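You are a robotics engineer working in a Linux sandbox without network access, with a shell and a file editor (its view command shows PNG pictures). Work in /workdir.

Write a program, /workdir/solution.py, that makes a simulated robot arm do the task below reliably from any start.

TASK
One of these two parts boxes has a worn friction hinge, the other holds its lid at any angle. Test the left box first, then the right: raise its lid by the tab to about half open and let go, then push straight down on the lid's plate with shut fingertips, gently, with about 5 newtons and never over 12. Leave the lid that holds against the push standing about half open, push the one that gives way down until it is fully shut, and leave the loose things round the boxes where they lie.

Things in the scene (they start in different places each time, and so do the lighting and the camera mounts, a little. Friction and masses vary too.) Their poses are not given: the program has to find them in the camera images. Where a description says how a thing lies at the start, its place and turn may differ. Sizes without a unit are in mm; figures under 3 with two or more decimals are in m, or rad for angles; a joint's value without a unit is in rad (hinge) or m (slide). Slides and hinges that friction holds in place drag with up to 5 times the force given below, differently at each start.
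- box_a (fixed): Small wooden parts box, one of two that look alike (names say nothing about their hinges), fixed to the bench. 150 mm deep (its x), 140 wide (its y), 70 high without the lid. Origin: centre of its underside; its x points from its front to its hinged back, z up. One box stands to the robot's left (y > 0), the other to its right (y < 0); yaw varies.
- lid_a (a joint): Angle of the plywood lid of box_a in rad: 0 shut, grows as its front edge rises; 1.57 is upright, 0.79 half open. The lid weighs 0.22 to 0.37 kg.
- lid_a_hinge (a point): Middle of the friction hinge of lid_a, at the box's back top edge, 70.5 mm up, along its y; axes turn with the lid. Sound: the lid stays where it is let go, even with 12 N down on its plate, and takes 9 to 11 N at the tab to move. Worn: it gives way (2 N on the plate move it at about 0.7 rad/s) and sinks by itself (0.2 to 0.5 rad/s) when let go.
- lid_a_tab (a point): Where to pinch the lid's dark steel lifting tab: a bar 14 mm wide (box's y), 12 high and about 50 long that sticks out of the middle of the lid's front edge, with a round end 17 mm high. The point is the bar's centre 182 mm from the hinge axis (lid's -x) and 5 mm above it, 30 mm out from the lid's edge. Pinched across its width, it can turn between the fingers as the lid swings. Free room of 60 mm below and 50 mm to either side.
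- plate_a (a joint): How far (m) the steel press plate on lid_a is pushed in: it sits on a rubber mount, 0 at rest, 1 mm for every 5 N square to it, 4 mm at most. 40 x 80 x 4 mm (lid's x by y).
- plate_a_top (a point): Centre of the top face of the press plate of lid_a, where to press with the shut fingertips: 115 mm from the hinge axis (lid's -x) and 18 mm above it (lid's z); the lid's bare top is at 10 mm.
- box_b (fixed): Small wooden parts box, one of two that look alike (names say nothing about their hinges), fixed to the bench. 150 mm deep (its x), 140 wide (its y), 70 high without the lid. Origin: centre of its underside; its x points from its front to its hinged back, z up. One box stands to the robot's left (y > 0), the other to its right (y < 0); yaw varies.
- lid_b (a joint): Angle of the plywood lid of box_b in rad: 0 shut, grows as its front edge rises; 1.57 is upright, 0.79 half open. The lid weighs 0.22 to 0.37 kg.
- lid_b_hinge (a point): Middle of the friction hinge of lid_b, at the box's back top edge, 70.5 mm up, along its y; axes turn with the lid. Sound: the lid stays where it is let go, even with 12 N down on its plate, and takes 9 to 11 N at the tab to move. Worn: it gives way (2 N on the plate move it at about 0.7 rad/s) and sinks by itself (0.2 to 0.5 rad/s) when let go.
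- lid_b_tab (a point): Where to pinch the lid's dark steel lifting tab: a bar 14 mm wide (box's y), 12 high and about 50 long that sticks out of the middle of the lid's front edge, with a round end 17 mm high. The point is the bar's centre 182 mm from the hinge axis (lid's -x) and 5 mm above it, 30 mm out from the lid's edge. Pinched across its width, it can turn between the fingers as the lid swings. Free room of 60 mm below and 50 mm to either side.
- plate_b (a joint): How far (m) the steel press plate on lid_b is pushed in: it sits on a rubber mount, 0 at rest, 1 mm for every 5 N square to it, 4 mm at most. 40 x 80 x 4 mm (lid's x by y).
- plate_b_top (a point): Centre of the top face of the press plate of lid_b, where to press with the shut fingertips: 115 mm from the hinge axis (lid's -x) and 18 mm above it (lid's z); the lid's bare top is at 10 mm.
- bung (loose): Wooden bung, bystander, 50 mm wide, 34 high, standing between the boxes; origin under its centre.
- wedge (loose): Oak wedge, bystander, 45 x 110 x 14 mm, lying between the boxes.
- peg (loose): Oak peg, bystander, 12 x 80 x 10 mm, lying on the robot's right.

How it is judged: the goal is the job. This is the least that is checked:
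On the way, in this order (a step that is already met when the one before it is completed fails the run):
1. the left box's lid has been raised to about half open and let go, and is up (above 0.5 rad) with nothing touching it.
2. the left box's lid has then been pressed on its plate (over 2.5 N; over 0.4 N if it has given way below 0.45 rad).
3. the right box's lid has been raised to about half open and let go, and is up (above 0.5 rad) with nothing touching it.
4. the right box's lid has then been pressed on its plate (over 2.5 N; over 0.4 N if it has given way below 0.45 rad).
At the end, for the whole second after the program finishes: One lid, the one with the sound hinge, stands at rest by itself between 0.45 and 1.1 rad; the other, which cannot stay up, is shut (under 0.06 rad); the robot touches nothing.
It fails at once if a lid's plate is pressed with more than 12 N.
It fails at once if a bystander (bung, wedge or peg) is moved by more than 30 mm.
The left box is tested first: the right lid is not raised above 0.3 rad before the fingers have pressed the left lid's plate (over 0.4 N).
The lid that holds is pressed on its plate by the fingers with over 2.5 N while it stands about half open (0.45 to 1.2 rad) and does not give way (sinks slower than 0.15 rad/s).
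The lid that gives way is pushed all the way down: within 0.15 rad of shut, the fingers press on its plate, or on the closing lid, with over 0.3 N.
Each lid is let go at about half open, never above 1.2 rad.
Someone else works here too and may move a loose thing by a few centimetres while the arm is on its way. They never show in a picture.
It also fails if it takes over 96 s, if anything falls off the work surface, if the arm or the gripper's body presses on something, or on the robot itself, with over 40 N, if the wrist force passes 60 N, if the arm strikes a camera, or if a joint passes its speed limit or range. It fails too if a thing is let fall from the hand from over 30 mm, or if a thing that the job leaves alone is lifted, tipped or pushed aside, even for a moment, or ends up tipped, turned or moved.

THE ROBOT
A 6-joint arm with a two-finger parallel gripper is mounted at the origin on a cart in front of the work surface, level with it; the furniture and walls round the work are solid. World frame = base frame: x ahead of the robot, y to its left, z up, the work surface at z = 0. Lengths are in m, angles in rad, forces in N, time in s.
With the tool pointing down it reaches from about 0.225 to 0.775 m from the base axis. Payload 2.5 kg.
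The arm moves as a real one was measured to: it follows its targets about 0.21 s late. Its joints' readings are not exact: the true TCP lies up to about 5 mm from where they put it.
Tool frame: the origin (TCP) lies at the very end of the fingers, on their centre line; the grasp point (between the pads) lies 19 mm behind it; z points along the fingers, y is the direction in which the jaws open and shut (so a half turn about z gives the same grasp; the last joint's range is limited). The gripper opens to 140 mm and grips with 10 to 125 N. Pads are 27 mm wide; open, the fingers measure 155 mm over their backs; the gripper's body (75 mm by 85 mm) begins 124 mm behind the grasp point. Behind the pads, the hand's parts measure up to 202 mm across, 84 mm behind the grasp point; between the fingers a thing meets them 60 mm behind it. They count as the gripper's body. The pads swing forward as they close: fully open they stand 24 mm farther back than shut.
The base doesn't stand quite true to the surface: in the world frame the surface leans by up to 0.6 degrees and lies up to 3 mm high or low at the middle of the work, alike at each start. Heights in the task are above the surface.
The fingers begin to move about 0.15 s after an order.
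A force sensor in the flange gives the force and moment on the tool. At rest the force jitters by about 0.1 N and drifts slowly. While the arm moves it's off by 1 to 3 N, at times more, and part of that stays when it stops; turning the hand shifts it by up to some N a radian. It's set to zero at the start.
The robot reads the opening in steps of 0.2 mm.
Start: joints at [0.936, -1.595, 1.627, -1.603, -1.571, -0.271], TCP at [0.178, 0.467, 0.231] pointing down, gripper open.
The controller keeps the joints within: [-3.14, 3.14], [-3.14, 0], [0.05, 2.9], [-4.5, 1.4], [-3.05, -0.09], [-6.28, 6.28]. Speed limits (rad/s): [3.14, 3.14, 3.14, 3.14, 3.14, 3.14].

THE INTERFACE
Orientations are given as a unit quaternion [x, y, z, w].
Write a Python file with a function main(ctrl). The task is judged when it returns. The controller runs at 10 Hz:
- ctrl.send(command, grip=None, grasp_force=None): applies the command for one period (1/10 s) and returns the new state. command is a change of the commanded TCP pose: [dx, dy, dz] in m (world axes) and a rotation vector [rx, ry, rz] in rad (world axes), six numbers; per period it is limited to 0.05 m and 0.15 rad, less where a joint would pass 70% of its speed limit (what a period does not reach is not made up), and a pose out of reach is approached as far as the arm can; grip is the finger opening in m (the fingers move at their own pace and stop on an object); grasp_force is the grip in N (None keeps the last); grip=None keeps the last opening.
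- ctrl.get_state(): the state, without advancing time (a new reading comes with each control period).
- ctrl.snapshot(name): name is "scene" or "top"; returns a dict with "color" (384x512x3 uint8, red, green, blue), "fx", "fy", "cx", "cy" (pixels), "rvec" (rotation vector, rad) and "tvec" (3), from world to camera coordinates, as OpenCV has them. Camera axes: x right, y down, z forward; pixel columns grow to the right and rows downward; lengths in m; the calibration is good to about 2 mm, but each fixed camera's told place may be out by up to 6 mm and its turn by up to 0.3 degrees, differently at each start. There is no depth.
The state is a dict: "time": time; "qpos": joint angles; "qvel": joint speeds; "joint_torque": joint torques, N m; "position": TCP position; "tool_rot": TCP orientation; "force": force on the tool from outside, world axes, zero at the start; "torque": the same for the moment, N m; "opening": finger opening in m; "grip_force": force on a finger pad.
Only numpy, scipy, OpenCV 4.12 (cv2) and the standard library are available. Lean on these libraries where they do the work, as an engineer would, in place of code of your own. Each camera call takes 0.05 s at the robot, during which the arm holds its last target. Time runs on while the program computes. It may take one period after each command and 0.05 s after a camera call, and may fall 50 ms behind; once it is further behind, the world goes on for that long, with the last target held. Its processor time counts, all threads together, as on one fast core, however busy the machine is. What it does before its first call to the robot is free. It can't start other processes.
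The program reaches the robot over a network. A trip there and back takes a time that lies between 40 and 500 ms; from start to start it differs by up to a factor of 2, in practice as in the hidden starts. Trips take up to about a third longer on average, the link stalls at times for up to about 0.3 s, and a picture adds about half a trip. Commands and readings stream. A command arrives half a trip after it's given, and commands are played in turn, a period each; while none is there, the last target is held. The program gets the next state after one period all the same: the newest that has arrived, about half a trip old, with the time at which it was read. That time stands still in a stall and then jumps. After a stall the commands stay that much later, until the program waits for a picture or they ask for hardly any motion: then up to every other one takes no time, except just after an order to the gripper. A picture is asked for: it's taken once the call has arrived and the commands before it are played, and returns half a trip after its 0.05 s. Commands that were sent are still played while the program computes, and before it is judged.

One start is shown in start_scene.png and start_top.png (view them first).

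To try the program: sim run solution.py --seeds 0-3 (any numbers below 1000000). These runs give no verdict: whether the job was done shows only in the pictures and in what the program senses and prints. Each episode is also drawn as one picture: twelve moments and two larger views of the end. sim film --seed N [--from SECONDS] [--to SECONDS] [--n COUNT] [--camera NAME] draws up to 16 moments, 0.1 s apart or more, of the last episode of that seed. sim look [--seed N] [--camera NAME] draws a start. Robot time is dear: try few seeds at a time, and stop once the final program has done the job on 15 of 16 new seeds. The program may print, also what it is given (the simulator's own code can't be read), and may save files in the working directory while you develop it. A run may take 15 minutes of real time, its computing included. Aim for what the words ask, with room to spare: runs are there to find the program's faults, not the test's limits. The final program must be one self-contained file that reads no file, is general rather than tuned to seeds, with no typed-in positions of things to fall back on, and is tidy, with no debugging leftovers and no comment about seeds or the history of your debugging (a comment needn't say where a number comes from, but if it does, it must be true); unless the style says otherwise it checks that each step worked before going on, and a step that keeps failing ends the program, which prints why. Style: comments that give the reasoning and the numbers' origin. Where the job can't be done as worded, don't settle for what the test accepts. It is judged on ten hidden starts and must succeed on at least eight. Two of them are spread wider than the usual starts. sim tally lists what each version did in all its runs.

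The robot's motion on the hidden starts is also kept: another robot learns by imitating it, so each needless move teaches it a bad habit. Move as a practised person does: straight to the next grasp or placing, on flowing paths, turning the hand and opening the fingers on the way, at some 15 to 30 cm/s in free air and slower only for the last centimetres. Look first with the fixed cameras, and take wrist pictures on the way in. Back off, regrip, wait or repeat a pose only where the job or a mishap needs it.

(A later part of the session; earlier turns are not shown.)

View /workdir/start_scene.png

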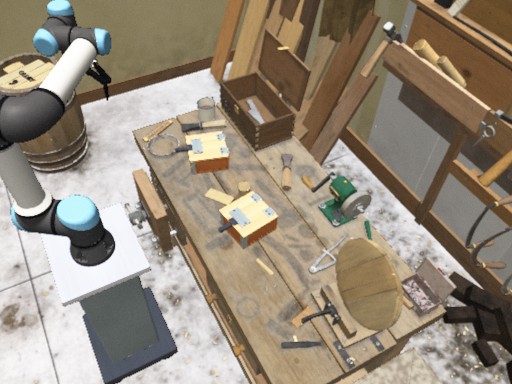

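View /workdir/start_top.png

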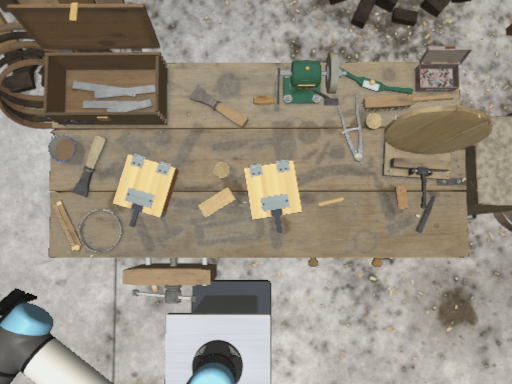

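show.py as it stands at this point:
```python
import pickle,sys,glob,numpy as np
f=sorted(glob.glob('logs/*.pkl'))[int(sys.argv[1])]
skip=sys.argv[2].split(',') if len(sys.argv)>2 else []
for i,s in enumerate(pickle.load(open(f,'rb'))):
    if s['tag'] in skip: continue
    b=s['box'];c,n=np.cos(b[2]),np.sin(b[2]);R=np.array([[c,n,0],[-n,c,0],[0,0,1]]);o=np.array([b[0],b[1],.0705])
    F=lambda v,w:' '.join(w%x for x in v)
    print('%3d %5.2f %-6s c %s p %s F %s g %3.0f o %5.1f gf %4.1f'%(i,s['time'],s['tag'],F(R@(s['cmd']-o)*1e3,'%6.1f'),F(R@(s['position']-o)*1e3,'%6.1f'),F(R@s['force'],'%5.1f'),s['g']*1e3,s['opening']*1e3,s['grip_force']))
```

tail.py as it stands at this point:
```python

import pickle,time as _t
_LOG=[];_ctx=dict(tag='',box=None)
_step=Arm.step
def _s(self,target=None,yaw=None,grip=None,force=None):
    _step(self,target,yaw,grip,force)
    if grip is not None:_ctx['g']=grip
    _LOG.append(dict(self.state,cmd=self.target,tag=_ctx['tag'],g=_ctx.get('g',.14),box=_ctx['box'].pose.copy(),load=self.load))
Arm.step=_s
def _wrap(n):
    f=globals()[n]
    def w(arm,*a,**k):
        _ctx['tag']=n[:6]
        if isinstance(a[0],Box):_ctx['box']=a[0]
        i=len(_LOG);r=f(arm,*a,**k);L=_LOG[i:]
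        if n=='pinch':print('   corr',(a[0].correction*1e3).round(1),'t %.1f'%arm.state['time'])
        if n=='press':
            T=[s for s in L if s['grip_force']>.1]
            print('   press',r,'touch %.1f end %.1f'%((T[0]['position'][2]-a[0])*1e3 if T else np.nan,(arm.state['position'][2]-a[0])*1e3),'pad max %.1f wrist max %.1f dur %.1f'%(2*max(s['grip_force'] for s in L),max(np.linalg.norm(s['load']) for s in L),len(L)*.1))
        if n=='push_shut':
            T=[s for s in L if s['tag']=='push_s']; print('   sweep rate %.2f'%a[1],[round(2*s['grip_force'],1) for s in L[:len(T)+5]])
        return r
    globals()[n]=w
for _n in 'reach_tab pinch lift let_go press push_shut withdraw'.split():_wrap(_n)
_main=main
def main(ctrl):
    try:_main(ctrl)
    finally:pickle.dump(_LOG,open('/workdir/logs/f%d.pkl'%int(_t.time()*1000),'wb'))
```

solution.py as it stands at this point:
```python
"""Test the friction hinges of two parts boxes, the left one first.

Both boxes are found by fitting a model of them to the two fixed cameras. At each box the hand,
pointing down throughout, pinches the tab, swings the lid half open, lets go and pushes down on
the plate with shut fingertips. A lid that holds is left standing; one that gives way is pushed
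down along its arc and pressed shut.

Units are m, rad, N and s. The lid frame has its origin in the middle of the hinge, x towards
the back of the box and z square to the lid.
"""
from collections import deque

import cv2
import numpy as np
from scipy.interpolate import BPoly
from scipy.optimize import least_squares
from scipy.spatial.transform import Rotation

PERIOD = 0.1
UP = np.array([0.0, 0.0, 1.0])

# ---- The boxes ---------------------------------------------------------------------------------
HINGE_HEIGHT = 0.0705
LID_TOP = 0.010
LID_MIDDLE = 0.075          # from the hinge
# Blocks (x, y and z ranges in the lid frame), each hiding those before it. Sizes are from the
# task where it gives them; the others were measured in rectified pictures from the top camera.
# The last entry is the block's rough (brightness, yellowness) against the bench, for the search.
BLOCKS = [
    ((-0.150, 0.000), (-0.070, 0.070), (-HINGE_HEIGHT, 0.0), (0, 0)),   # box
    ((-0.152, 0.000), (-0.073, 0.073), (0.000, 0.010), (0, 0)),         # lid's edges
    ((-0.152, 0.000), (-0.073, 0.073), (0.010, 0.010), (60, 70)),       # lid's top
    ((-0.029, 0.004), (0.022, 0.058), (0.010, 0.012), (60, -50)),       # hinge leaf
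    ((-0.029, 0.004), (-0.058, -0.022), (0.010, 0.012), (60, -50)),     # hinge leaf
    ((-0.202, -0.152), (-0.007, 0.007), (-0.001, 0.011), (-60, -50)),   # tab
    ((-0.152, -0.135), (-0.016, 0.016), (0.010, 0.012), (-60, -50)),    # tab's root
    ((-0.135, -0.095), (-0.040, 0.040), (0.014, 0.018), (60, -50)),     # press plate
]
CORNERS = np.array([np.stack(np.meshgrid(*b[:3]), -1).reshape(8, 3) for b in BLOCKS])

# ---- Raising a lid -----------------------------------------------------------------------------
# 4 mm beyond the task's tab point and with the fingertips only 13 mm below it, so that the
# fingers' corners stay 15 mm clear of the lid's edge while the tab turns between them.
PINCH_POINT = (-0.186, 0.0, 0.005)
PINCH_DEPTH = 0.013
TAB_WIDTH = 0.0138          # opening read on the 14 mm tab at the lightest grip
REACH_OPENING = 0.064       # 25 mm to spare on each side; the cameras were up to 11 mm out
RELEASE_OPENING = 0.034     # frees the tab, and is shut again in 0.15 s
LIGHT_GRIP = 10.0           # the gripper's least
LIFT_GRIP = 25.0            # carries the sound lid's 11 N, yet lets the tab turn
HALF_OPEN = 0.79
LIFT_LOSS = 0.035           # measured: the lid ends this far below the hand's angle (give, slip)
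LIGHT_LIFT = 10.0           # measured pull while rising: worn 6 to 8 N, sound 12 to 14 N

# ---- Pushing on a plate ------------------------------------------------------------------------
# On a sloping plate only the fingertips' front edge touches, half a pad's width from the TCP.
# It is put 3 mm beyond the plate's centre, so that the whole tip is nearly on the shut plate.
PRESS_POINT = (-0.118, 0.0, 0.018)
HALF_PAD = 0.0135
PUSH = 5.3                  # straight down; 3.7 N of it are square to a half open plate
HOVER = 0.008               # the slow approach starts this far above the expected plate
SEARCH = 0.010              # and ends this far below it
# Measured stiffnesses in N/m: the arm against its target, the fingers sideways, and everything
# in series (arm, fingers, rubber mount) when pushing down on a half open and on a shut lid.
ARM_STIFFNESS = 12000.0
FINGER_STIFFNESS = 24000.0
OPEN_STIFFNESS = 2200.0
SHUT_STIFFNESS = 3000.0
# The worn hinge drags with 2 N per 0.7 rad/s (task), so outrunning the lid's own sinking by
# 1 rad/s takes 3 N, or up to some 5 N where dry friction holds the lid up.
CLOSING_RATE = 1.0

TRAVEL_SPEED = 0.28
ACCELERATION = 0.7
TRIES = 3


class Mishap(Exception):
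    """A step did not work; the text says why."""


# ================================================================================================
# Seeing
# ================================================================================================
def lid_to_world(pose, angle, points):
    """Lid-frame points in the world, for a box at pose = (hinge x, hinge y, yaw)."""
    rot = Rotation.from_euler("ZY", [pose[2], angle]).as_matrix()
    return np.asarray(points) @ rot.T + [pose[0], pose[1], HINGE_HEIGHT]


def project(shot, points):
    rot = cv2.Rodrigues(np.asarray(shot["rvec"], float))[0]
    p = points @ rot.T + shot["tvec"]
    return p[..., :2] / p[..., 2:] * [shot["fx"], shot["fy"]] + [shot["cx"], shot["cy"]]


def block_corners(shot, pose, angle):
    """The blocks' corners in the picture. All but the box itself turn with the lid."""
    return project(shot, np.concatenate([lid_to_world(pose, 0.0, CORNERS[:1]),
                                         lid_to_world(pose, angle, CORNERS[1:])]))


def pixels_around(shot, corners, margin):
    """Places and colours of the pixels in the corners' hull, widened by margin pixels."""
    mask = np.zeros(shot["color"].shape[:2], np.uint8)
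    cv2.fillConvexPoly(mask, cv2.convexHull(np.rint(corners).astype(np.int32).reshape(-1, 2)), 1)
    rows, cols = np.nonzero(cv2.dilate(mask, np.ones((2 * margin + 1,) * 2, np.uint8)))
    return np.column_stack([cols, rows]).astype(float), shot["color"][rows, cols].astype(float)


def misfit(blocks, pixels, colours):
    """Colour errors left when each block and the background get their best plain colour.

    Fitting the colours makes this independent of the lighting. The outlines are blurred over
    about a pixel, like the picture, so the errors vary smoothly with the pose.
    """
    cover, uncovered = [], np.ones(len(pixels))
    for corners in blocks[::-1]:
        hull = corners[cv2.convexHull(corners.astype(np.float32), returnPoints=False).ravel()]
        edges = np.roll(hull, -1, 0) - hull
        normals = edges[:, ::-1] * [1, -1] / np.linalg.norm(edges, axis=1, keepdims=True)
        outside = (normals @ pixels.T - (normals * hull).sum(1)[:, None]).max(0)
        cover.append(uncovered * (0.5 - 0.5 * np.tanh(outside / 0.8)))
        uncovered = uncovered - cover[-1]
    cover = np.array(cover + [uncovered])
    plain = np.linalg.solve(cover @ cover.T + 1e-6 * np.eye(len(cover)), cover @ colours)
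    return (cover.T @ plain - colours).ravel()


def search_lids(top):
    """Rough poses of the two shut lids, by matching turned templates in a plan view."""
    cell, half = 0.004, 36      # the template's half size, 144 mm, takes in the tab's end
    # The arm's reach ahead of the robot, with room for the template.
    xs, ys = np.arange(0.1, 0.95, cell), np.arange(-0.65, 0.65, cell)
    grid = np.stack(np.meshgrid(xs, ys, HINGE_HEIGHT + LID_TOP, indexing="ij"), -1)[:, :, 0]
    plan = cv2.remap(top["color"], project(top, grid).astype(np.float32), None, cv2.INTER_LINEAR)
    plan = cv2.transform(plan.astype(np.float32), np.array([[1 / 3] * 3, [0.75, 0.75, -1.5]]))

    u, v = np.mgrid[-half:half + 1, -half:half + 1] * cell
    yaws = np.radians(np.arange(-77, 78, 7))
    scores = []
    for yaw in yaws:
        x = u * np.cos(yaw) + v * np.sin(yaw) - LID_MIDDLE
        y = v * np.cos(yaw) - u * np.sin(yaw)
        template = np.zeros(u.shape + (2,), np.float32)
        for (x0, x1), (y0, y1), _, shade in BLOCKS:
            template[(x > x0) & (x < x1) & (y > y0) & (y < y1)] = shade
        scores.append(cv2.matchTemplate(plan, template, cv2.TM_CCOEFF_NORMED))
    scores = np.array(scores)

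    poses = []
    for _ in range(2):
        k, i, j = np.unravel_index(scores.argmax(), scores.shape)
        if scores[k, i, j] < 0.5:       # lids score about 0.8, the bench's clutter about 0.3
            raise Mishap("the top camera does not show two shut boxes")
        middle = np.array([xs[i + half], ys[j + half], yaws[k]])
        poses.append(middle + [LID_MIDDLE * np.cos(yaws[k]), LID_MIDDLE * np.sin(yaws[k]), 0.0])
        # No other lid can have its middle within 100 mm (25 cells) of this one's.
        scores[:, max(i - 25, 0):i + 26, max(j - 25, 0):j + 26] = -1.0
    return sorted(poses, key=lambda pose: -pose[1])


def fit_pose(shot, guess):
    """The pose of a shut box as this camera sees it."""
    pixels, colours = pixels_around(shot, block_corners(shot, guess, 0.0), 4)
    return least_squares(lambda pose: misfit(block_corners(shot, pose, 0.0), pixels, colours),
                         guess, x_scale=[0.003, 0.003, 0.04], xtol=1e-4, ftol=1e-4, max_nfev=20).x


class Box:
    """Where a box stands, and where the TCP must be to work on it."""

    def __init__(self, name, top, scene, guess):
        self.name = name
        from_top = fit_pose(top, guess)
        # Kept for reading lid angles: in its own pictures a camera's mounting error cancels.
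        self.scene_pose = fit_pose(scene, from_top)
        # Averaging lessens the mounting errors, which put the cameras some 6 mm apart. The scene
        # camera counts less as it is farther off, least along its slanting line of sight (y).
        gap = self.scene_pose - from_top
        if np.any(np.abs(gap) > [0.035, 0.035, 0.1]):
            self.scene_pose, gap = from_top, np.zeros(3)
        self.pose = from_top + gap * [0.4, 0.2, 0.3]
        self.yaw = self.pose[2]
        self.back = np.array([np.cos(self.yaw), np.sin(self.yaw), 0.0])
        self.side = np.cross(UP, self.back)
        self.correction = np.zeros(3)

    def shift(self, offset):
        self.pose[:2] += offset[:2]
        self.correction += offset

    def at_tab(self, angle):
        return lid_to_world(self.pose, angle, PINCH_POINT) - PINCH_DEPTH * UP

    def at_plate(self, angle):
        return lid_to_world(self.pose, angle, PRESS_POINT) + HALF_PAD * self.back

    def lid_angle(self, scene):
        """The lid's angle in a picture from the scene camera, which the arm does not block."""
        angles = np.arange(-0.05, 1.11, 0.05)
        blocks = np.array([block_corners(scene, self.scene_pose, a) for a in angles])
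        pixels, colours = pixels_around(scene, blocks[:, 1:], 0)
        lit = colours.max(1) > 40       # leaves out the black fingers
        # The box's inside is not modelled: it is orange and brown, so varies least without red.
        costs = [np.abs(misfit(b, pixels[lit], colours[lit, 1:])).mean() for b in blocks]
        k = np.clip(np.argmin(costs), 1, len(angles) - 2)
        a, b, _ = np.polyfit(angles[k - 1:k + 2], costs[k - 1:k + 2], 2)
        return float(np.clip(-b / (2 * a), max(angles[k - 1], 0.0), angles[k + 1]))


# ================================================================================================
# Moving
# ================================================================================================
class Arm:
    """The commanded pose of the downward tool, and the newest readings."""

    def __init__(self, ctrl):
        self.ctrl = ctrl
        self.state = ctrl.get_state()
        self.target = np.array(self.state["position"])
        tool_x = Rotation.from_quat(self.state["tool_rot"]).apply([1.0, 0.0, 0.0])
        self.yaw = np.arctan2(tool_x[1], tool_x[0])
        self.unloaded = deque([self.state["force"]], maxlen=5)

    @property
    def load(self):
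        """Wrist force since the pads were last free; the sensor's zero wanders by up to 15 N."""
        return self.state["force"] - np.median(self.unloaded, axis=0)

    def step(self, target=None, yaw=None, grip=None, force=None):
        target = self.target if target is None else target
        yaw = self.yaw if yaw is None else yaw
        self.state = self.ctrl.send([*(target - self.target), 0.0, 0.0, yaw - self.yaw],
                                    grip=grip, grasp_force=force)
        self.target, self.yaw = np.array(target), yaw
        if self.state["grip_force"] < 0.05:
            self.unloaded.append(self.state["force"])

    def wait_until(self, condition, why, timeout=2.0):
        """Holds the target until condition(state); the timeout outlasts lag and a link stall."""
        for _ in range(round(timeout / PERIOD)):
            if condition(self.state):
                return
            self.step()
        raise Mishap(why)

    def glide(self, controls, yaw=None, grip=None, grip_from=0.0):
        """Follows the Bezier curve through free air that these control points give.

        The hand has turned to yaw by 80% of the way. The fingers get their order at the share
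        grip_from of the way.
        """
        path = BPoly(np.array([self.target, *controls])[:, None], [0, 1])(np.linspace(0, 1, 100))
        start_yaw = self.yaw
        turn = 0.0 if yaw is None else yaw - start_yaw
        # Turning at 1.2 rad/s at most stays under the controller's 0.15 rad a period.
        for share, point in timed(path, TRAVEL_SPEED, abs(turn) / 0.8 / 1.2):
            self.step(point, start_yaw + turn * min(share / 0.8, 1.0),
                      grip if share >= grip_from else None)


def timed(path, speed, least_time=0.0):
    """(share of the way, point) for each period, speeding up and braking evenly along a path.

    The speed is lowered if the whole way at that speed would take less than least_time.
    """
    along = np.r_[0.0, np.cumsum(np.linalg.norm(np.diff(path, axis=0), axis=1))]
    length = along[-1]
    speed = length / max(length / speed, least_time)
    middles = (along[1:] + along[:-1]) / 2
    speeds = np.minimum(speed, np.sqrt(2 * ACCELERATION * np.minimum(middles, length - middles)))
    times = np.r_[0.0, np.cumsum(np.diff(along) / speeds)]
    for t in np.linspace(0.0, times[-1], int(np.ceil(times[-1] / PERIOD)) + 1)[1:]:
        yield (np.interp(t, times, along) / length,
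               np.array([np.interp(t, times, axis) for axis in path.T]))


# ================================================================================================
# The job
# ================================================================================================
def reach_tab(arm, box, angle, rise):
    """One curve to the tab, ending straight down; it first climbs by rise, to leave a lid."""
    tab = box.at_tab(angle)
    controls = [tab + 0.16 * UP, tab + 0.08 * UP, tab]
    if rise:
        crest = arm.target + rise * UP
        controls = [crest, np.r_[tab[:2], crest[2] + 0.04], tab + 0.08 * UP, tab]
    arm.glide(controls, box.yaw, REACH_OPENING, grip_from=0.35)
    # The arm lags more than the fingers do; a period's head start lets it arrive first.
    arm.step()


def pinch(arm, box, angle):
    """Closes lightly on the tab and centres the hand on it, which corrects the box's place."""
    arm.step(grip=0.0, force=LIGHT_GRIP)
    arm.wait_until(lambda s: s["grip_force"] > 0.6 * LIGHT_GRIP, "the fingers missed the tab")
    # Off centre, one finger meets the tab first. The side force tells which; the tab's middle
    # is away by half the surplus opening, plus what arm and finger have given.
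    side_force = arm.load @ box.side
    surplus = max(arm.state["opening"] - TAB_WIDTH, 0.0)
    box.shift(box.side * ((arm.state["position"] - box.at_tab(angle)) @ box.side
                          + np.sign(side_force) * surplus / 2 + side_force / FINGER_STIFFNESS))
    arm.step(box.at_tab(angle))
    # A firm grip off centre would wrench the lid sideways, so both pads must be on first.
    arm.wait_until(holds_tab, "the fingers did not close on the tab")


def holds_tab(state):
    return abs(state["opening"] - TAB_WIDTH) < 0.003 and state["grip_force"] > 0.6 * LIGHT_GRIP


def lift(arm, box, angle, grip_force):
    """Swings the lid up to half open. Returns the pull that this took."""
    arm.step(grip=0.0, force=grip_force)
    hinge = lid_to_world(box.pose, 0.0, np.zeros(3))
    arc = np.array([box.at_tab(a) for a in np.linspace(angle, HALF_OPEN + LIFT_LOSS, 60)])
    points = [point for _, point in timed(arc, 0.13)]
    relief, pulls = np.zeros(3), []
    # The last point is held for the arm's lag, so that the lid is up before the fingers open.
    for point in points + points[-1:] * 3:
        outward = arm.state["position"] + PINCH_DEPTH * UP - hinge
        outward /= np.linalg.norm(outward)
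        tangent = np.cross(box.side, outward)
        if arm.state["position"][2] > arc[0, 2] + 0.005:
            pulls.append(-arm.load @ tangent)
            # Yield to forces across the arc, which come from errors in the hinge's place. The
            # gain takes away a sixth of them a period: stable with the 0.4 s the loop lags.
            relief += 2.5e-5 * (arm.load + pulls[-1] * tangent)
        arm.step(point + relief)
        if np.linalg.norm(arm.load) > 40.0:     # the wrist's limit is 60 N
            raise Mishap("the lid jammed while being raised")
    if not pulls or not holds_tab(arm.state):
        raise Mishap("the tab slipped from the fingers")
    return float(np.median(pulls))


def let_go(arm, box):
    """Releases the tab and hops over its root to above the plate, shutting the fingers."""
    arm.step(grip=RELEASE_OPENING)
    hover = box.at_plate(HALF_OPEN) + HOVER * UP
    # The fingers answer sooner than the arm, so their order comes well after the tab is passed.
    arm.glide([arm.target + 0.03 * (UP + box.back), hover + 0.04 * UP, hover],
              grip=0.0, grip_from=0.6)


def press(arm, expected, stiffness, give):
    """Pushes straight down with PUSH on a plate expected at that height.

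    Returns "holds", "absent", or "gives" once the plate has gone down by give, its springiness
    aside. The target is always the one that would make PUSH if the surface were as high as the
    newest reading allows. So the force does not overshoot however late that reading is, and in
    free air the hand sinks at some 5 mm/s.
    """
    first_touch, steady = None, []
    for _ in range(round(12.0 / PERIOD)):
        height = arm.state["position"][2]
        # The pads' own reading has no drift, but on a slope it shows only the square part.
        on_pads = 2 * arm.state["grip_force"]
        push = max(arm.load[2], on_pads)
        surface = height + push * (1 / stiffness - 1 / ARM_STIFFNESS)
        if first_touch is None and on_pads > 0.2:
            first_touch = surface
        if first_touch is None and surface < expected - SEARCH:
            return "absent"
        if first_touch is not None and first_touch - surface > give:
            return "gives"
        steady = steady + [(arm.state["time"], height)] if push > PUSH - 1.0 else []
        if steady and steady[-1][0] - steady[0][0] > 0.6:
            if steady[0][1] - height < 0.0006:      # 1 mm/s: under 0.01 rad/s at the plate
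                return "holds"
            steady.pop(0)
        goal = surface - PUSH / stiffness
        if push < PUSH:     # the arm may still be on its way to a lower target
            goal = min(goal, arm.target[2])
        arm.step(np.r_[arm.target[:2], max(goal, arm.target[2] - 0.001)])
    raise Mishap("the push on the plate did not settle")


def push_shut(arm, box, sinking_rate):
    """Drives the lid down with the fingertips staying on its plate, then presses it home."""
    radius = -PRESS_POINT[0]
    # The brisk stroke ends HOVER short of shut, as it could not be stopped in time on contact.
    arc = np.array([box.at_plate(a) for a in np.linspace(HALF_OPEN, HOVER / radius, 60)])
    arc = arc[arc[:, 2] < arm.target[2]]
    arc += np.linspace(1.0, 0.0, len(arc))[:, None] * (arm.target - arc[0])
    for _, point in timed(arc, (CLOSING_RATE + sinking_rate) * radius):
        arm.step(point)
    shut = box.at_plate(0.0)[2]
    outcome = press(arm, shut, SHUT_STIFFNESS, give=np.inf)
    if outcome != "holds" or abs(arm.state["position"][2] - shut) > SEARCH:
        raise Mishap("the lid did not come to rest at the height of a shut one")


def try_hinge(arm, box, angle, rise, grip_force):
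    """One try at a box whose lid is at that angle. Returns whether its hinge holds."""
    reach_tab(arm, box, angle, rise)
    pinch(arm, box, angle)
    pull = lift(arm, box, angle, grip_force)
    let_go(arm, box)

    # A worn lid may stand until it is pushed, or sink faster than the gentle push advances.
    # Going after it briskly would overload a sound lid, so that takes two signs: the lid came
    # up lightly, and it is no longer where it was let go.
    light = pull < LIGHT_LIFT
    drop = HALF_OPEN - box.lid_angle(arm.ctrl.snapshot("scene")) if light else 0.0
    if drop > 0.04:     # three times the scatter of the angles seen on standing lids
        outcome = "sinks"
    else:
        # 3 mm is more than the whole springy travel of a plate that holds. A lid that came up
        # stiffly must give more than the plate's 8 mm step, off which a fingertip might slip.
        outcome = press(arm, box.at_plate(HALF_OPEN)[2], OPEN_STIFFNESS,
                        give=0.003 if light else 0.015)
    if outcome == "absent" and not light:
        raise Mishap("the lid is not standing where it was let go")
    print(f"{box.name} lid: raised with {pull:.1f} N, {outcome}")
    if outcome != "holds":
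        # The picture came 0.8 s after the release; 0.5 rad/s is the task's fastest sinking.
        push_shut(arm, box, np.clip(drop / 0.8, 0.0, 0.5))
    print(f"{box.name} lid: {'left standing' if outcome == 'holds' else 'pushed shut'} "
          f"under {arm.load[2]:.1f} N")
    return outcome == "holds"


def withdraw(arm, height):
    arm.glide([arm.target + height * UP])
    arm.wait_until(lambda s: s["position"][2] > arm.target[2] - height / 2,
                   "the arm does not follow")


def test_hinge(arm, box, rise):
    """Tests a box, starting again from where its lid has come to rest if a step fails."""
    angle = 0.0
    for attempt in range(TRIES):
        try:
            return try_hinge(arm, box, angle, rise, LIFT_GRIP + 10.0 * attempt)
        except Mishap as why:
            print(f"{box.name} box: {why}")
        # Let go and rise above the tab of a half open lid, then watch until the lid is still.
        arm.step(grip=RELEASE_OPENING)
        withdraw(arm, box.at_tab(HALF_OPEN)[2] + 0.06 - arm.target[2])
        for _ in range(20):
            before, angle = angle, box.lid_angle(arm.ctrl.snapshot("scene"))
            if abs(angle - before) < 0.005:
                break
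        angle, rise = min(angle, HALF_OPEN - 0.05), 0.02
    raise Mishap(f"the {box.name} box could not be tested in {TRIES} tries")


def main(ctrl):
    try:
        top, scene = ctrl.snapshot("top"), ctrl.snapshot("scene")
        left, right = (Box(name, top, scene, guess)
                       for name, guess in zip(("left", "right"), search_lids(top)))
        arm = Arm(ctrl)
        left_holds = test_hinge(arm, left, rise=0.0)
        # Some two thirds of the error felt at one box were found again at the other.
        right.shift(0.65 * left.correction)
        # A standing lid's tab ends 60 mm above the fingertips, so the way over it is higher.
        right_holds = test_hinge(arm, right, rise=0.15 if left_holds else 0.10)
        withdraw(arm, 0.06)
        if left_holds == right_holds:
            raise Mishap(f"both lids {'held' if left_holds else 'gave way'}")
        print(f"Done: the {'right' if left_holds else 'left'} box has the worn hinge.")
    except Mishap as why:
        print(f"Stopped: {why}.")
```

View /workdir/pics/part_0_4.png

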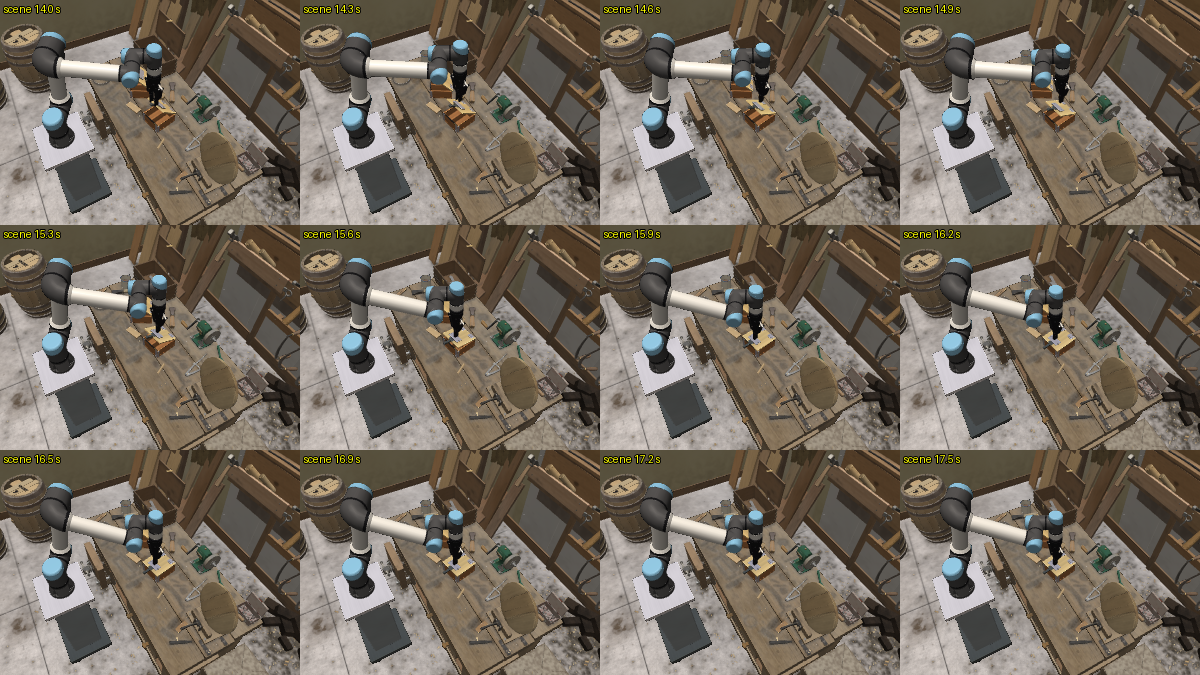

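```bash
cd /workdir; python3 - <<'E'
s=open('solution.py').read()
def rep(a,b):
    global s
    assert s.count(a)==1,a
    s=s.replace(a,b)
rep('''HOVER = 0.008               # the slow approach starts this far above the expected plate
SEARCH = 0.010              # and ends this far below it
''','''# The slow approach starts this far above the expected plate. Open plates were met up to 8 mm
# high, as errors in the box's place add to their height; shut ones up to 5 mm.
OPEN_HOVER = 0.013
SHUT_HOVER = 0.009
SEARCH = 0.010              # the approach ends this far below the expected plate
''')
rep("box.at_plate(HALF_OPEN) + HOVER * UP","box.at_plate(HALF_OPEN) + OPEN_HOVER * UP")
rep('''    # The brisk stroke ends HOVER short of shut, as it could not be stopped in time on contact.
    arc = np.array([box.at_plate(a) for a in np.linspace(HALF_OPEN, HOVER / radius, 60)])
''','''    # The brisk stroke ends just short of shut, as it could not be stopped in time on contact.
    arc = np.array([box.at_plate(a) for a in np.linspace(HALF_OPEN, SHUT_HOVER / radius, 60)])
''')
rep('''        goal = surface - PUSH / stiffness
''','''        goal = surface - PUSH / stiffness
        if on_pads < 1.0:   # faster where a plate is unlikely; under 10 N even at the hover
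            goal -= 0.22 * max(height - expected - 0.004, 0.0)
''')
rep("arm.target[2] - 0.001)])","arm.target[2] - 0.0015)])")
rep('''        # The picture came 0.8 s after the release; 0.5 rad/s is the task's fastest sinking.
        push_shut(arm, box, np.clip(drop / 0.8, 0.0, 0.5))
''','''        # The picture came 0.7 s after the release, and a lid sinks about half as fast again
        # lower down, where its weight has more leverage. The task's fastest is 0.5 rad/s.
        push_shut(arm, box, np.clip(1.5 * drop / 0.7, 0.0, 0.5))
''')
rep("PUSH = 5.3                  # straight down; 3.7 N","PUSH = 5.3                  # straight down; 3.7 N")
open('solution.py','w').write(s)
t=open('tail.py').read()
t=t.replace("T=[s for s in L if s['grip_force']>.1]","T=[s for s in L if s['grip_force']>(.1 if a[1]==OPEN_STIFFNESS else 1.) and s['position'][2]<a[0]+(.02 if a[1]==OPEN_STIFFNESS else .009)]")
open('tail.py','w').write(t)
E
cat > inj1.py <<'E'
_init=Box.__init__
def _i(self,name,*a):
    _init(self,name,*a); self.pose[:2]+=(self.back*(.007 if name=='left' else -.007)+self.side*(.01 if name=='left' else -.003))[:2]
Box.__init__=_i
E
cat > inj2.py <<'E'
_lift=lift;_seen=set()
def lift(arm,box,angle,g):
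    global HALF_OPEN
    if box.name in _seen: print('   retry from',angle); return _lift(arm,box,angle,g)
    _seen.add(box.name); HALF_OPEN=.4
    _lift(arm,box,angle,g); HALF_OPEN=.79
    raise Mishap('injected slip')
E
cat solution.py tail.py inj1.py > dev.py; sim run dev.py --seeds 6,9,10 || sim run dev.py --seeds 8-10;  cat solution.py tail.py inj2.py > dev.py; sim run dev.py --seeds 5
```

```text
seed 6: ran (25.38 s, 0.15 s of it while the program computed)
  peaks (forces smoothed over 0.04 s; joint_speed as a share of its limit): {'wrist_N': 26.04, 'joint_speed': 0.21}
  printed:
       corr [  4.  -14.9   0. ] t 3.7
       press holds touch -2.5 end -3.9 pad max 3.8 wrist max 5.2 dur 4.0
    left lid: raised with 13.3 N, holds
    left lid: left standing under 5.1 N
       corr [-0.3  1.2  0. ] t 13.9
       press gives touch 1.7 end -1.7 pad max 0.2 wrist max 0.5 dur 2.7
    right lid: raised with 6.1 N, gives
       press holds touch 0.7 end -0.0 pad max 6.2 wrist max 6.8 dur 3.0
       sweep rate 0.00 [0.2, 0.2, 0.6, 1.9, 3.0, 3.7, 3.8, 3.8, 3.2, 2.6, 2.2, 1.2, 0.3, 0.0]
    right lid: pushed shut under 5.8 N
    Done: the right box has the worn hinge.
seed 9: ran (50.38 s, 0.13 s of it while the program computed)
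  peaks (forces smoothed over 0.04 s; joint_speed as a share of its limit): {'wrist_N': 38.53, 'joint_speed': 0.3}
  printed:
       corr [  6.7 -13.6   0. ] t 3.8
       press absent touch nan end -10.2 pad max 0.0 wrist max 2.0 dur 4.4
    left box: the lid is not standing where it was let go
       corr [  6.8 -13.7   0. ] t 15.0
       press absent touch nan end -10.5 pad max 0.0 wrist max 0.7 dur 4.6
    left box: the lid is not standing where it was let go
       corr [  6.8 -13.7   0. ] t 26.8
       press gives touch 12.2 end -3.0 pad max 0.3 wrist max 0.7 dur 3.3
    left lid: raised with 11.3 N, gives
       press holds touch 3.3 end 2.7 pad max 5.9 wrist max 6.2 dur 5.1
       sweep rate 0.00 [0.0, 0.0, 0.0, 1.3, 3.6, 4.7, 5.2, 5.3, 5.2, 4.6, 2.8, 0.0, 0.0, 0.0]
    left lid: pushed shut under 5.4 N
       corr [ 3.3 -1.2  0. ] t 41.7
       press holds touch -1.2 end -2.5 pad max 3.7 wrist max 5.5 dur 3.9
    right lid: raised with 13.0 N, holds
    right lid: left standing under 4.7 N
    Done: the left box has the worn hinge.
seed 10: ran (24.81 s, 0.16 s of it while the program computed)
  peaks (forces smoothed over 0.04 s; joint_speed as a share of its limit): {'wrist_N': 25.84, 'joint_speed': 0.22}
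  printed:
       corr [ -3.1 -18.9   0. ] t 3.9
       press holds touch -3.3 end -4.9 pad max 3.7 wrist max 5.7 dur 4.2
    left lid: raised with 14.3 N, holds
    left lid: left standing under 5.5 N
       corr [-1.5 -3.4  0. ] t 13.9
       press gives touch 5.0 end 1.9 pad max 0.3 wrist max 0.7 dur 1.9
    right lid: raised with 7.1 N, gives
       press holds touch 1.0 end 0.2 pad max 6.3 wrist max 6.8 dur 3.1
       sweep rate 0.02 [0.3, 0.3, 0.8, 2.3, 3.2, 3.7, 3.8, 3.6, 3.4, 3.0, 2.1, 0.5, 0.0, 0.0]
    right lid: pushed shut under 5.8 N
    Done: the right box has the worn hinge.
seed 6 drawn, picture: /workdir/pics/film_40_6.png
seed 9 drawn, picture: /workdir/pics/film_40_9.png
seed 10 drawn, picture: /workdir/pics/film_40_10.png
3 run
seed 5: ran (28.44 s, 0.12 s of it while the program computed)
  peaks (forces smoothed over 0.04 s; joint_speed as a share of its limit): {'wrist_N': 24.49, 'joint_speed': 0.23}
  printed:
       corr [-0.2 -3.3  0. ] t 3.6
    left box: injected slip
       corr [-0.2 -3.3  0. ] t 8.6
       retry from 0.0
    left lid: raised with 7.0 N, sinks
       press holds touch 2.7 end 2.0 pad max 6.3 wrist max 6.9 dur 2.5
       sweep rate 0.23 [0.0, 0.0, 0.0, 0.0, 0.0, 0.0, 0.0, 4.0, 3.9, 3.0, 1.3, 0.0, 0.0, 0.0]
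    left lid: pushed shut under 5.8 N
       corr [-0.2 -3.   0. ] t 17.1
    right box: injected slip
       corr [-0.2 -3.5  0. ] t 21.3
       retry from 0.4041566062273599
       press holds touch 2.6 end 0.9 pad max 3.7 wrist max 5.4 dur 3.0
    right lid: raised with 12.9 N, holds
    right lid: left standing under 4.8 N
    Done: the left box has the worn hinge.
seed 5 drawn, picture: /workdir/pics/film_41_5.png
1 run
```

```bash
cd /workdir; for i in -2 -3 -4; do n=$(python3 show.py $i | wc -l); [ $n -gt 400 ] && python3 show.py $i | sed -n '20,66p;135,175p'; done; true
```

```bash
cd /workdir; sim film --seed 9 --from 4.4 --to 7.7 --n 12
```

```text
 19  2.49 reach_ c -186.5    1.5   28.0 p -201.5   52.4   97.9 F  -2.6  -1.2   1.3 g  64 o  64.0 gf  0.0
 20  2.59 reach_ c -186.1    0.2    9.3 p -195.0   32.2   81.1 F  -2.4  -2.0   0.7 g  64 o  64.0 gf  0.0
 21  2.69 reach_ c -186.0    0.0   -2.6 p -190.3   17.0   60.3 F  -2.4  -2.2   1.1 g  64 o  64.0 gf  0.0
 22  2.77 reach_ c -186.0   -0.0   -8.0 p -187.9    8.9   42.1 F  -2.2  -1.3   0.6 g  64 o  64.0 gf  0.0
 23  2.88 reach_ c -186.0   -0.0   -8.0 p -186.6    3.7   22.6 F  -2.5  -1.2  -0.3 g  64 o  64.0 gf  0.0
 24  2.98 pinch  c -186.0   -0.0   -8.0 p -186.2    1.4    6.9 F  -2.5  -1.6  -0.2 g   0 o  64.0 gf  0.0
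 25  3.07 pinch  c -186.0   -0.0   -8.0 p -186.2    0.7   -0.5 F  -3.1  -1.8  -0.6 g   0 o  64.0 gf  0.0
 26  3.19 pinch  c -186.0   -0.0   -8.0 p -186.1    0.2   -5.6 F  -2.3  -1.2  -0.4 g   0 o  63.1 gf  0.0
 27  3.28 pinch  c -186.0   -0.0   -8.0 p -186.0   -0.3   -6.9 F  -5.7 -19.1  12.4 g   0 o  42.2 gf  9.5
 28  3.38 pinch  c -186.0   -0.0   -8.0 p -185.9   12.4   -6.6 F  -8.9 -19.4  10.8 g   0 o  37.2 gf  9.1
 29  3.49 pinch  c -186.0   -0.0   -8.0 p -185.8   12.1   -6.6 F -10.1 -18.4  13.2 g   0 o  36.8 gf  9.0
 30  3.58 pinch  c -186.0   -0.0   -8.0 p -185.7    9.3   -6.6 F  -9.3 -17.9  14.5 g   0 o  31.1 gf  9.0
 31  3.67 pinch  c -186.0   -0.0   -8.0 p -185.6    3.4   -6.4 F  -9.3 -20.2  15.6 g   0 o  19.2 gf  9.5
 32  3.80 pinch  c -186.0   -0.0   -8.0 p -185.5    0.2   -6.6 F  -8.7  -7.2  17.8 g   0 o  13.8 gf 10.6
 33  3.89 lift   c -186.0   -0.0   -8.0 p -185.5   -0.0   -6.7 F  -8.2  -1.9  18.1 g   0 o  13.8 gf 10.7
 34  3.99 lift   c -185.8    0.0   -3.0 p -185.4   -0.2   -6.7 F  -9.4   1.0  21.5 g   0 o  12.7 gf 31.7
 35  4.09 lift   c -184.9   -0.0    7.7 p -185.4   -0.2   -6.7 F  -9.5   1.7  21.6 g   0 o  12.7 gf 31.7
 36  4.18 lift   c -183.2   -0.0   19.8 p -185.6   -0.1   -6.2 F   0.6  -1.6  -3.3 g   0 o  12.7 gf 29.3
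 37  4.28 lift   c -180.6   -0.0   31.7 p -185.5    0.0   -3.5 F   3.4  -2.5  -6.8 g   0 o  12.7 gf 29.0
 38  4.39 lift   c -177.3    0.0   43.4 p -184.8   -0.0    5.1 F   1.8  -3.3  -8.2 g   0 o  12.7 gf 28.7
 39  4.49 lift   c -173.1   -0.0   54.9 p -183.5   -0.1   15.2 F  -0.0  -3.4  -8.0 g   0 o  12.7 gf 28.5
 40  4.59 lift   c -168.2   -0.1   66.1 p -181.4   -0.2   26.3 F  -1.4  -3.7  -7.9 g   0 o  12.7 gf 28.4
 41  4.68 lift   c -162.6   -0.2   77.0 p -178.7   -0.3   36.8 F  -1.9  -4.5  -7.8 g   0 o  12.7 gf 28.3
 42  4.79 lift   c -156.3   -0.2   87.4 p -174.6   -0.4   49.2 F  -1.7  -4.8  -7.9 g   0 o  12.7 gf 28.3
 43  4.90 lift   c -149.3   -0.3   97.5 p -169.7   -0.5   61.2 F   0.5  -5.5 -12.4 g   0 o  12.7 gf 37.6
 44  4.99 lift   c -141.5   -0.4  107.0 p -165.2   -0.6   70.8 F  -0.8  -6.8 -16.3 g   0 o  12.7 gf 48.0
 45  5.08 lift   c -133.2   -0.6  115.9 p -160.7   -0.7   79.3 F  -3.1  -6.8 -17.0 g   0 o  12.7 gf 53.3
 46  5.18 lift   c -125.3   -0.7  123.3 p -154.1   -0.8   89.9 F  -7.1  -7.2 -17.5 g   0 o  12.7 gf 63.0
 47  5.29 lift   c -121.5   -0.9  126.6 p -146.7   -1.0  100.4 F -14.8  -6.7  -9.4 g   0 o  12.7 gf 61.2
 48  5.39 lift   c -121.6   -1.0  126.7 p -138.8   -1.1  109.8 F -13.8  -6.0  -7.9 g   0 o  12.7 gf 53.6
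 49  5.49 lift   c -121.6   -1.1  126.7 p -131.4   -1.3  117.3 F -11.3  -5.7  -8.2 g   0 o  12.7 gf 49.7
 50  5.59 lift   c -121.7   -1.2  126.7 p -126.4   -1.3  121.9 F  -7.1  -6.3  -9.0 g   0 o  12.7 gf 46.7
 51  5.69 let_go c -121.7   -1.2  126.7 p -124.1   -1.4  123.9 F  -4.5  -6.2 -11.7 g  34 o  12.7 gf 45.4
 52  5.78 let_go c -118.1   -1.2  130.0 p -123.3   -1.4  124.6 F  -3.1  -6.0 -12.4 g  34 o  12.7 gf 44.8
 53  5.88 let_go c -108.9   -1.2  137.1 p -122.8   -1.4  125.1 F  -2.5  -5.2 -13.5 g  34 o  12.7 gf 44.4
 54  5.96 let_go c  -92.1   -0.9  144.4 p -121.6   -1.2  126.5 F  -3.1  -1.3  -0.6 g  34 o  28.8 gf  0.0
 55  6.09 let_go c  -69.5   -0.4  140.5 p -117.5   -1.2  130.2 F  -3.1  -1.6  -0.6 g   0 o  34.1 gf  0.0
 56  6.19 let_go c  -59.1   -0.1  125.6 p -109.2   -1.2  135.6 F  -3.6  -0.9  -0.8 g   0 o  34.1 gf  0.0
 57  6.29 let_go c  -56.9   -0.0  114.3 p  -94.9   -1.2  140.0 F  -3.6  -1.1   0.6 g   0 o  33.0 gf  0.0
 58  6.39 let_go c  -56.8   -0.0  109.5 p  -78.9   -1.0  137.7 F  -2.9  -0.9   0.4 g   0 o   9.6 gf  0.0
 59  6.49 press  c  -56.8   -0.0  109.5 p  -67.5   -0.6  129.0 F  -1.1  -1.2   0.5 g   0 o   0.0 gf  0.0
 60  6.59 press  c  -56.8   -0.0  109.5 p  -61.4   -0.2  119.9 F  -2.3  -0.6  -0.2 g   0 o   0.0 gf  0.0
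 61  6.67 press  c  -56.8   -0.0  109.5 p  -59.0   -0.1  114.7 F  -2.5  -1.2  -0.4 g   0 o   0.0 gf  0.0
 62  6.79 press  c  -56.8   -0.0  109.2 p  -57.6   -0.0  111.3 F  -2.9  -1.2  -0.2 g   0 o   0.0 gf  0.0
 63  6.88 press  c  -56.8   -0.0  107.7 p  -57.1   -0.0  110.2 F  -3.0  -1.4   0.2 g   0 o   0.0 gf  0.0
 64  6.98 press  c  -56.8   -0.0  106.2 p  -56.9   -0.0  109.7 F  -2.9  -1.2   0.5 g   0 o   0.0 gf  0.0
 65  7.09 press  c  -56.8   -0.0  105.5 p  -56.8   -0.0  109.1 F  -3.0  -1.3   0.4 g   0 o   0.0 gf  0.0
134 15.11 lift   c -186.0   -0.0   -8.0 p -186.0   -0.0   -7.6 F  -5.9  -0.5   6.9 g   0 o  13.6 gf 14.7
135 15.20 lift   c -185.8    0.0   -3.0 p -186.0   -0.1   -7.5 F  -7.1   0.1   9.8 g   0 o  12.3 gf 41.5
136 15.31 lift   c -184.9   -0.0    7.7 p -186.0   -0.1   -7.5 F  -6.8   0.1   9.5 g   0 o  12.3 gf 41.4
137 15.41 lift   c -183.2   -0.0   19.8 p -186.0    0.0   -7.1 F  -1.4  -2.1  -3.1 g   0 o  12.3 gf 40.2
138 15.51 lift   c -180.6   -0.0   31.7 p -185.9    0.1   -3.8 F   1.2  -2.6  -7.8 g   0 o  12.3 gf 39.8
139 15.60 lift   c -177.3    0.0   43.4 p -185.4    0.1    2.6 F   0.6  -2.6  -8.3 g   0 o  12.3 gf 39.6
140 15.69 lift   c -173.1   -0.0   54.9 p -184.4    0.0   11.4 F  -1.6  -3.0  -8.5 g   0 o  12.3 gf 39.6
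141 15.80 lift   c -168.2   -0.1   66.1 p -182.2   -0.1   23.3 F  -2.6  -3.5  -8.4 g   0 o  12.3 gf 39.5
142 15.90 lift   c -162.7   -0.1   77.0 p -179.4   -0.2   34.7 F  -2.2  -4.4  -9.1 g   0 o  12.3 gf 39.4
143 16.00 lift   c -156.3   -0.2   87.5 p -175.7   -0.3   46.2 F  -1.3  -3.9  -9.1 g   0 o  12.3 gf 39.4
144 16.11 lift   c -149.3   -0.3   97.5 p -170.8   -0.4   58.5 F   1.2  -4.2 -11.5 g   0 o  12.3 gf 40.8
145 16.19 lift   c -141.6   -0.3  107.0 p -166.6   -0.5   67.4 F   4.0  -5.9 -17.7 g   0 o  12.3 gf 52.5
146 16.31 lift   c -133.1   -0.4  115.9 p -160.5   -0.5   79.1 F   4.0  -7.8 -24.7 g   0 o  12.3 gf 68.7
147 16.40 lift   c -125.0   -0.6  123.1 p -155.0   -0.6   87.8 F   2.4  -8.5 -28.2 g   0 o  12.3 gf 77.1
148 16.50 lift   c -120.9   -0.8  126.2 p -148.6   -0.7   97.0 F  -2.3  -9.7 -31.8 g   0 o  12.3 gf 88.4
149 16.61 lift   c -120.5   -1.0  125.9 p -140.6   -0.9  107.2 F -14.7  -6.9 -15.2 g   0 o  12.3 gf 85.2
150 16.71 lift   c -120.5   -1.1  125.9 p -133.2   -1.1  115.1 F -15.0  -6.5 -11.9 g   0 o  12.3 gf 75.9
151 16.79 lift   c -120.5   -1.2  125.9 p -128.4   -1.2  119.7 F -15.1  -6.0  -8.6 g   0 o  12.3 gf 73.1
152 16.91 let_go c -120.5   -1.2  125.9 p -124.9   -1.3  122.7 F -15.6  -5.0  -6.5 g  34 o  12.3 gf 72.5
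153 17.00 let_go c -117.0   -1.2  129.2 p -123.8   -1.3  123.6 F -15.9  -4.5  -6.4 g  34 o  12.3 gf 72.2
154 17.08 let_go c -108.0   -1.2  136.3 p -123.3   -1.3  124.0 F -15.5  -3.9  -6.1 g  34 o  12.3 gf 72.1
155 17.21 let_go c  -91.4   -0.9  143.7 p -120.6   -1.3  126.3 F  -6.0  -0.8   1.3 g  34 o  32.0 gf  1.5
156 17.31 let_go c  -69.1   -0.4  140.2 p -117.5   -1.2  128.8 F  -4.8  -1.8  -1.3 g   0 o  34.1 gf  0.4
157 17.41 let_go c  -59.0   -0.1  125.4 p -110.0   -1.2  133.9 F  -3.9  -1.9  -0.3 g   0 o  34.1 gf  0.0
158 17.51 let_go c  -56.9   -0.0  114.2 p  -96.9   -1.2  138.9 F  -4.2  -1.7   0.2 g   0 o  34.1 gf  0.0
159 17.60 let_go c  -56.8   -0.0  109.5 p  -82.1   -1.1  138.6 F  -3.2  -1.7   1.3 g   0 o  15.9 gf  0.0
160 17.71 press  c  -56.8   -0.0  109.5 p  -68.7   -0.6  130.4 F  -2.6  -1.7   0.1 g   0 o   0.0 gf  0.0
161 17.81 press  c  -56.8   -0.0  109.5 p  -62.0   -0.3  121.1 F  -2.9  -1.1  -0.2 g   0 o   0.0 gf  0.0
162 17.91 press  c  -56.8   -0.0  109.5 p  -59.0   -0.1  114.6 F  -3.0  -1.2  -0.4 g   0 o   0.0 gf  0.0
163 18.01 press  c  -56.8   -0.0  109.1 p  -57.7   -0.0  111.5 F  -2.9  -1.5   0.1 g   0 o   0.0 gf  0.0
164 18.11 press  c  -56.8   -0.0  107.6 p  -57.1   -0.0  110.3 F  -2.9  -1.3   0.1 g   0 o   0.0 gf  0.0
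165 18.20 press  c  -56.8   -0.0  106.1 p  -56.9   -0.0  109.8 F  -2.8  -1.3   0.1 g   0 o   0.0 gf  0.0
166 18.29 press  c  -56.8   -0.0  105.4 p  -56.8   -0.0  109.3 F  -2.9  -1.3   0.5 g   0 o   0.0 gf  0.0
167 18.41 press  c  -56.8   -0.0  105.1 p  -56.8   -0.0  108.2 F  -2.8  -1.3   0.1 g   0 o   0.0 gf  0.0
168 18.51 press  c  -56.8   -0.0  104.1 p  -56.8    0.0  107.0 F  -3.0  -1.0   0.1 g   0 o   0.0 gf  0.0
169 18.61 press  c  -56.8   -0.0  103.1 p  -56.8    0.0  106.0 F  -2.7  -1.3   0.0 g   0 o   0.0 gf  0.0
170 18.71 press  c  -56.8   -0.0  102.4 p  -56.8   -0.0  105.4 F  -2.7  -1.4   0.1 g   0 o   0.0 gf  0.0
171 18.79 press  c  -56.8   -0.0  101.9 p  -56.8   -0.0  104.7 F  -2.8  -1.1   0.4 g   0 o   0.0 gf  0.0
172 18.91 press  c  -56.8   -0.0  101.5 p  -56.8    0.0  103.7 F  -2.6  -1.2   0.3 g   0 o   0.0 gf  0.0
173 19.01 press  c  -56.8   -0.0  100.6 p  -56.8    0.0  102.9 F  -2.9  -1.1   0.4 g   0 o   0.0 gf  0.0
174 19.10 press  c  -56.8   -0.0  100.0 p  -56.8    0.0  102.3 F  -3.2  -1.6   0.4 g   0 o   0.0 gf  0.0
```

```text
picture: /workdir/pics/part_1_9.png
```

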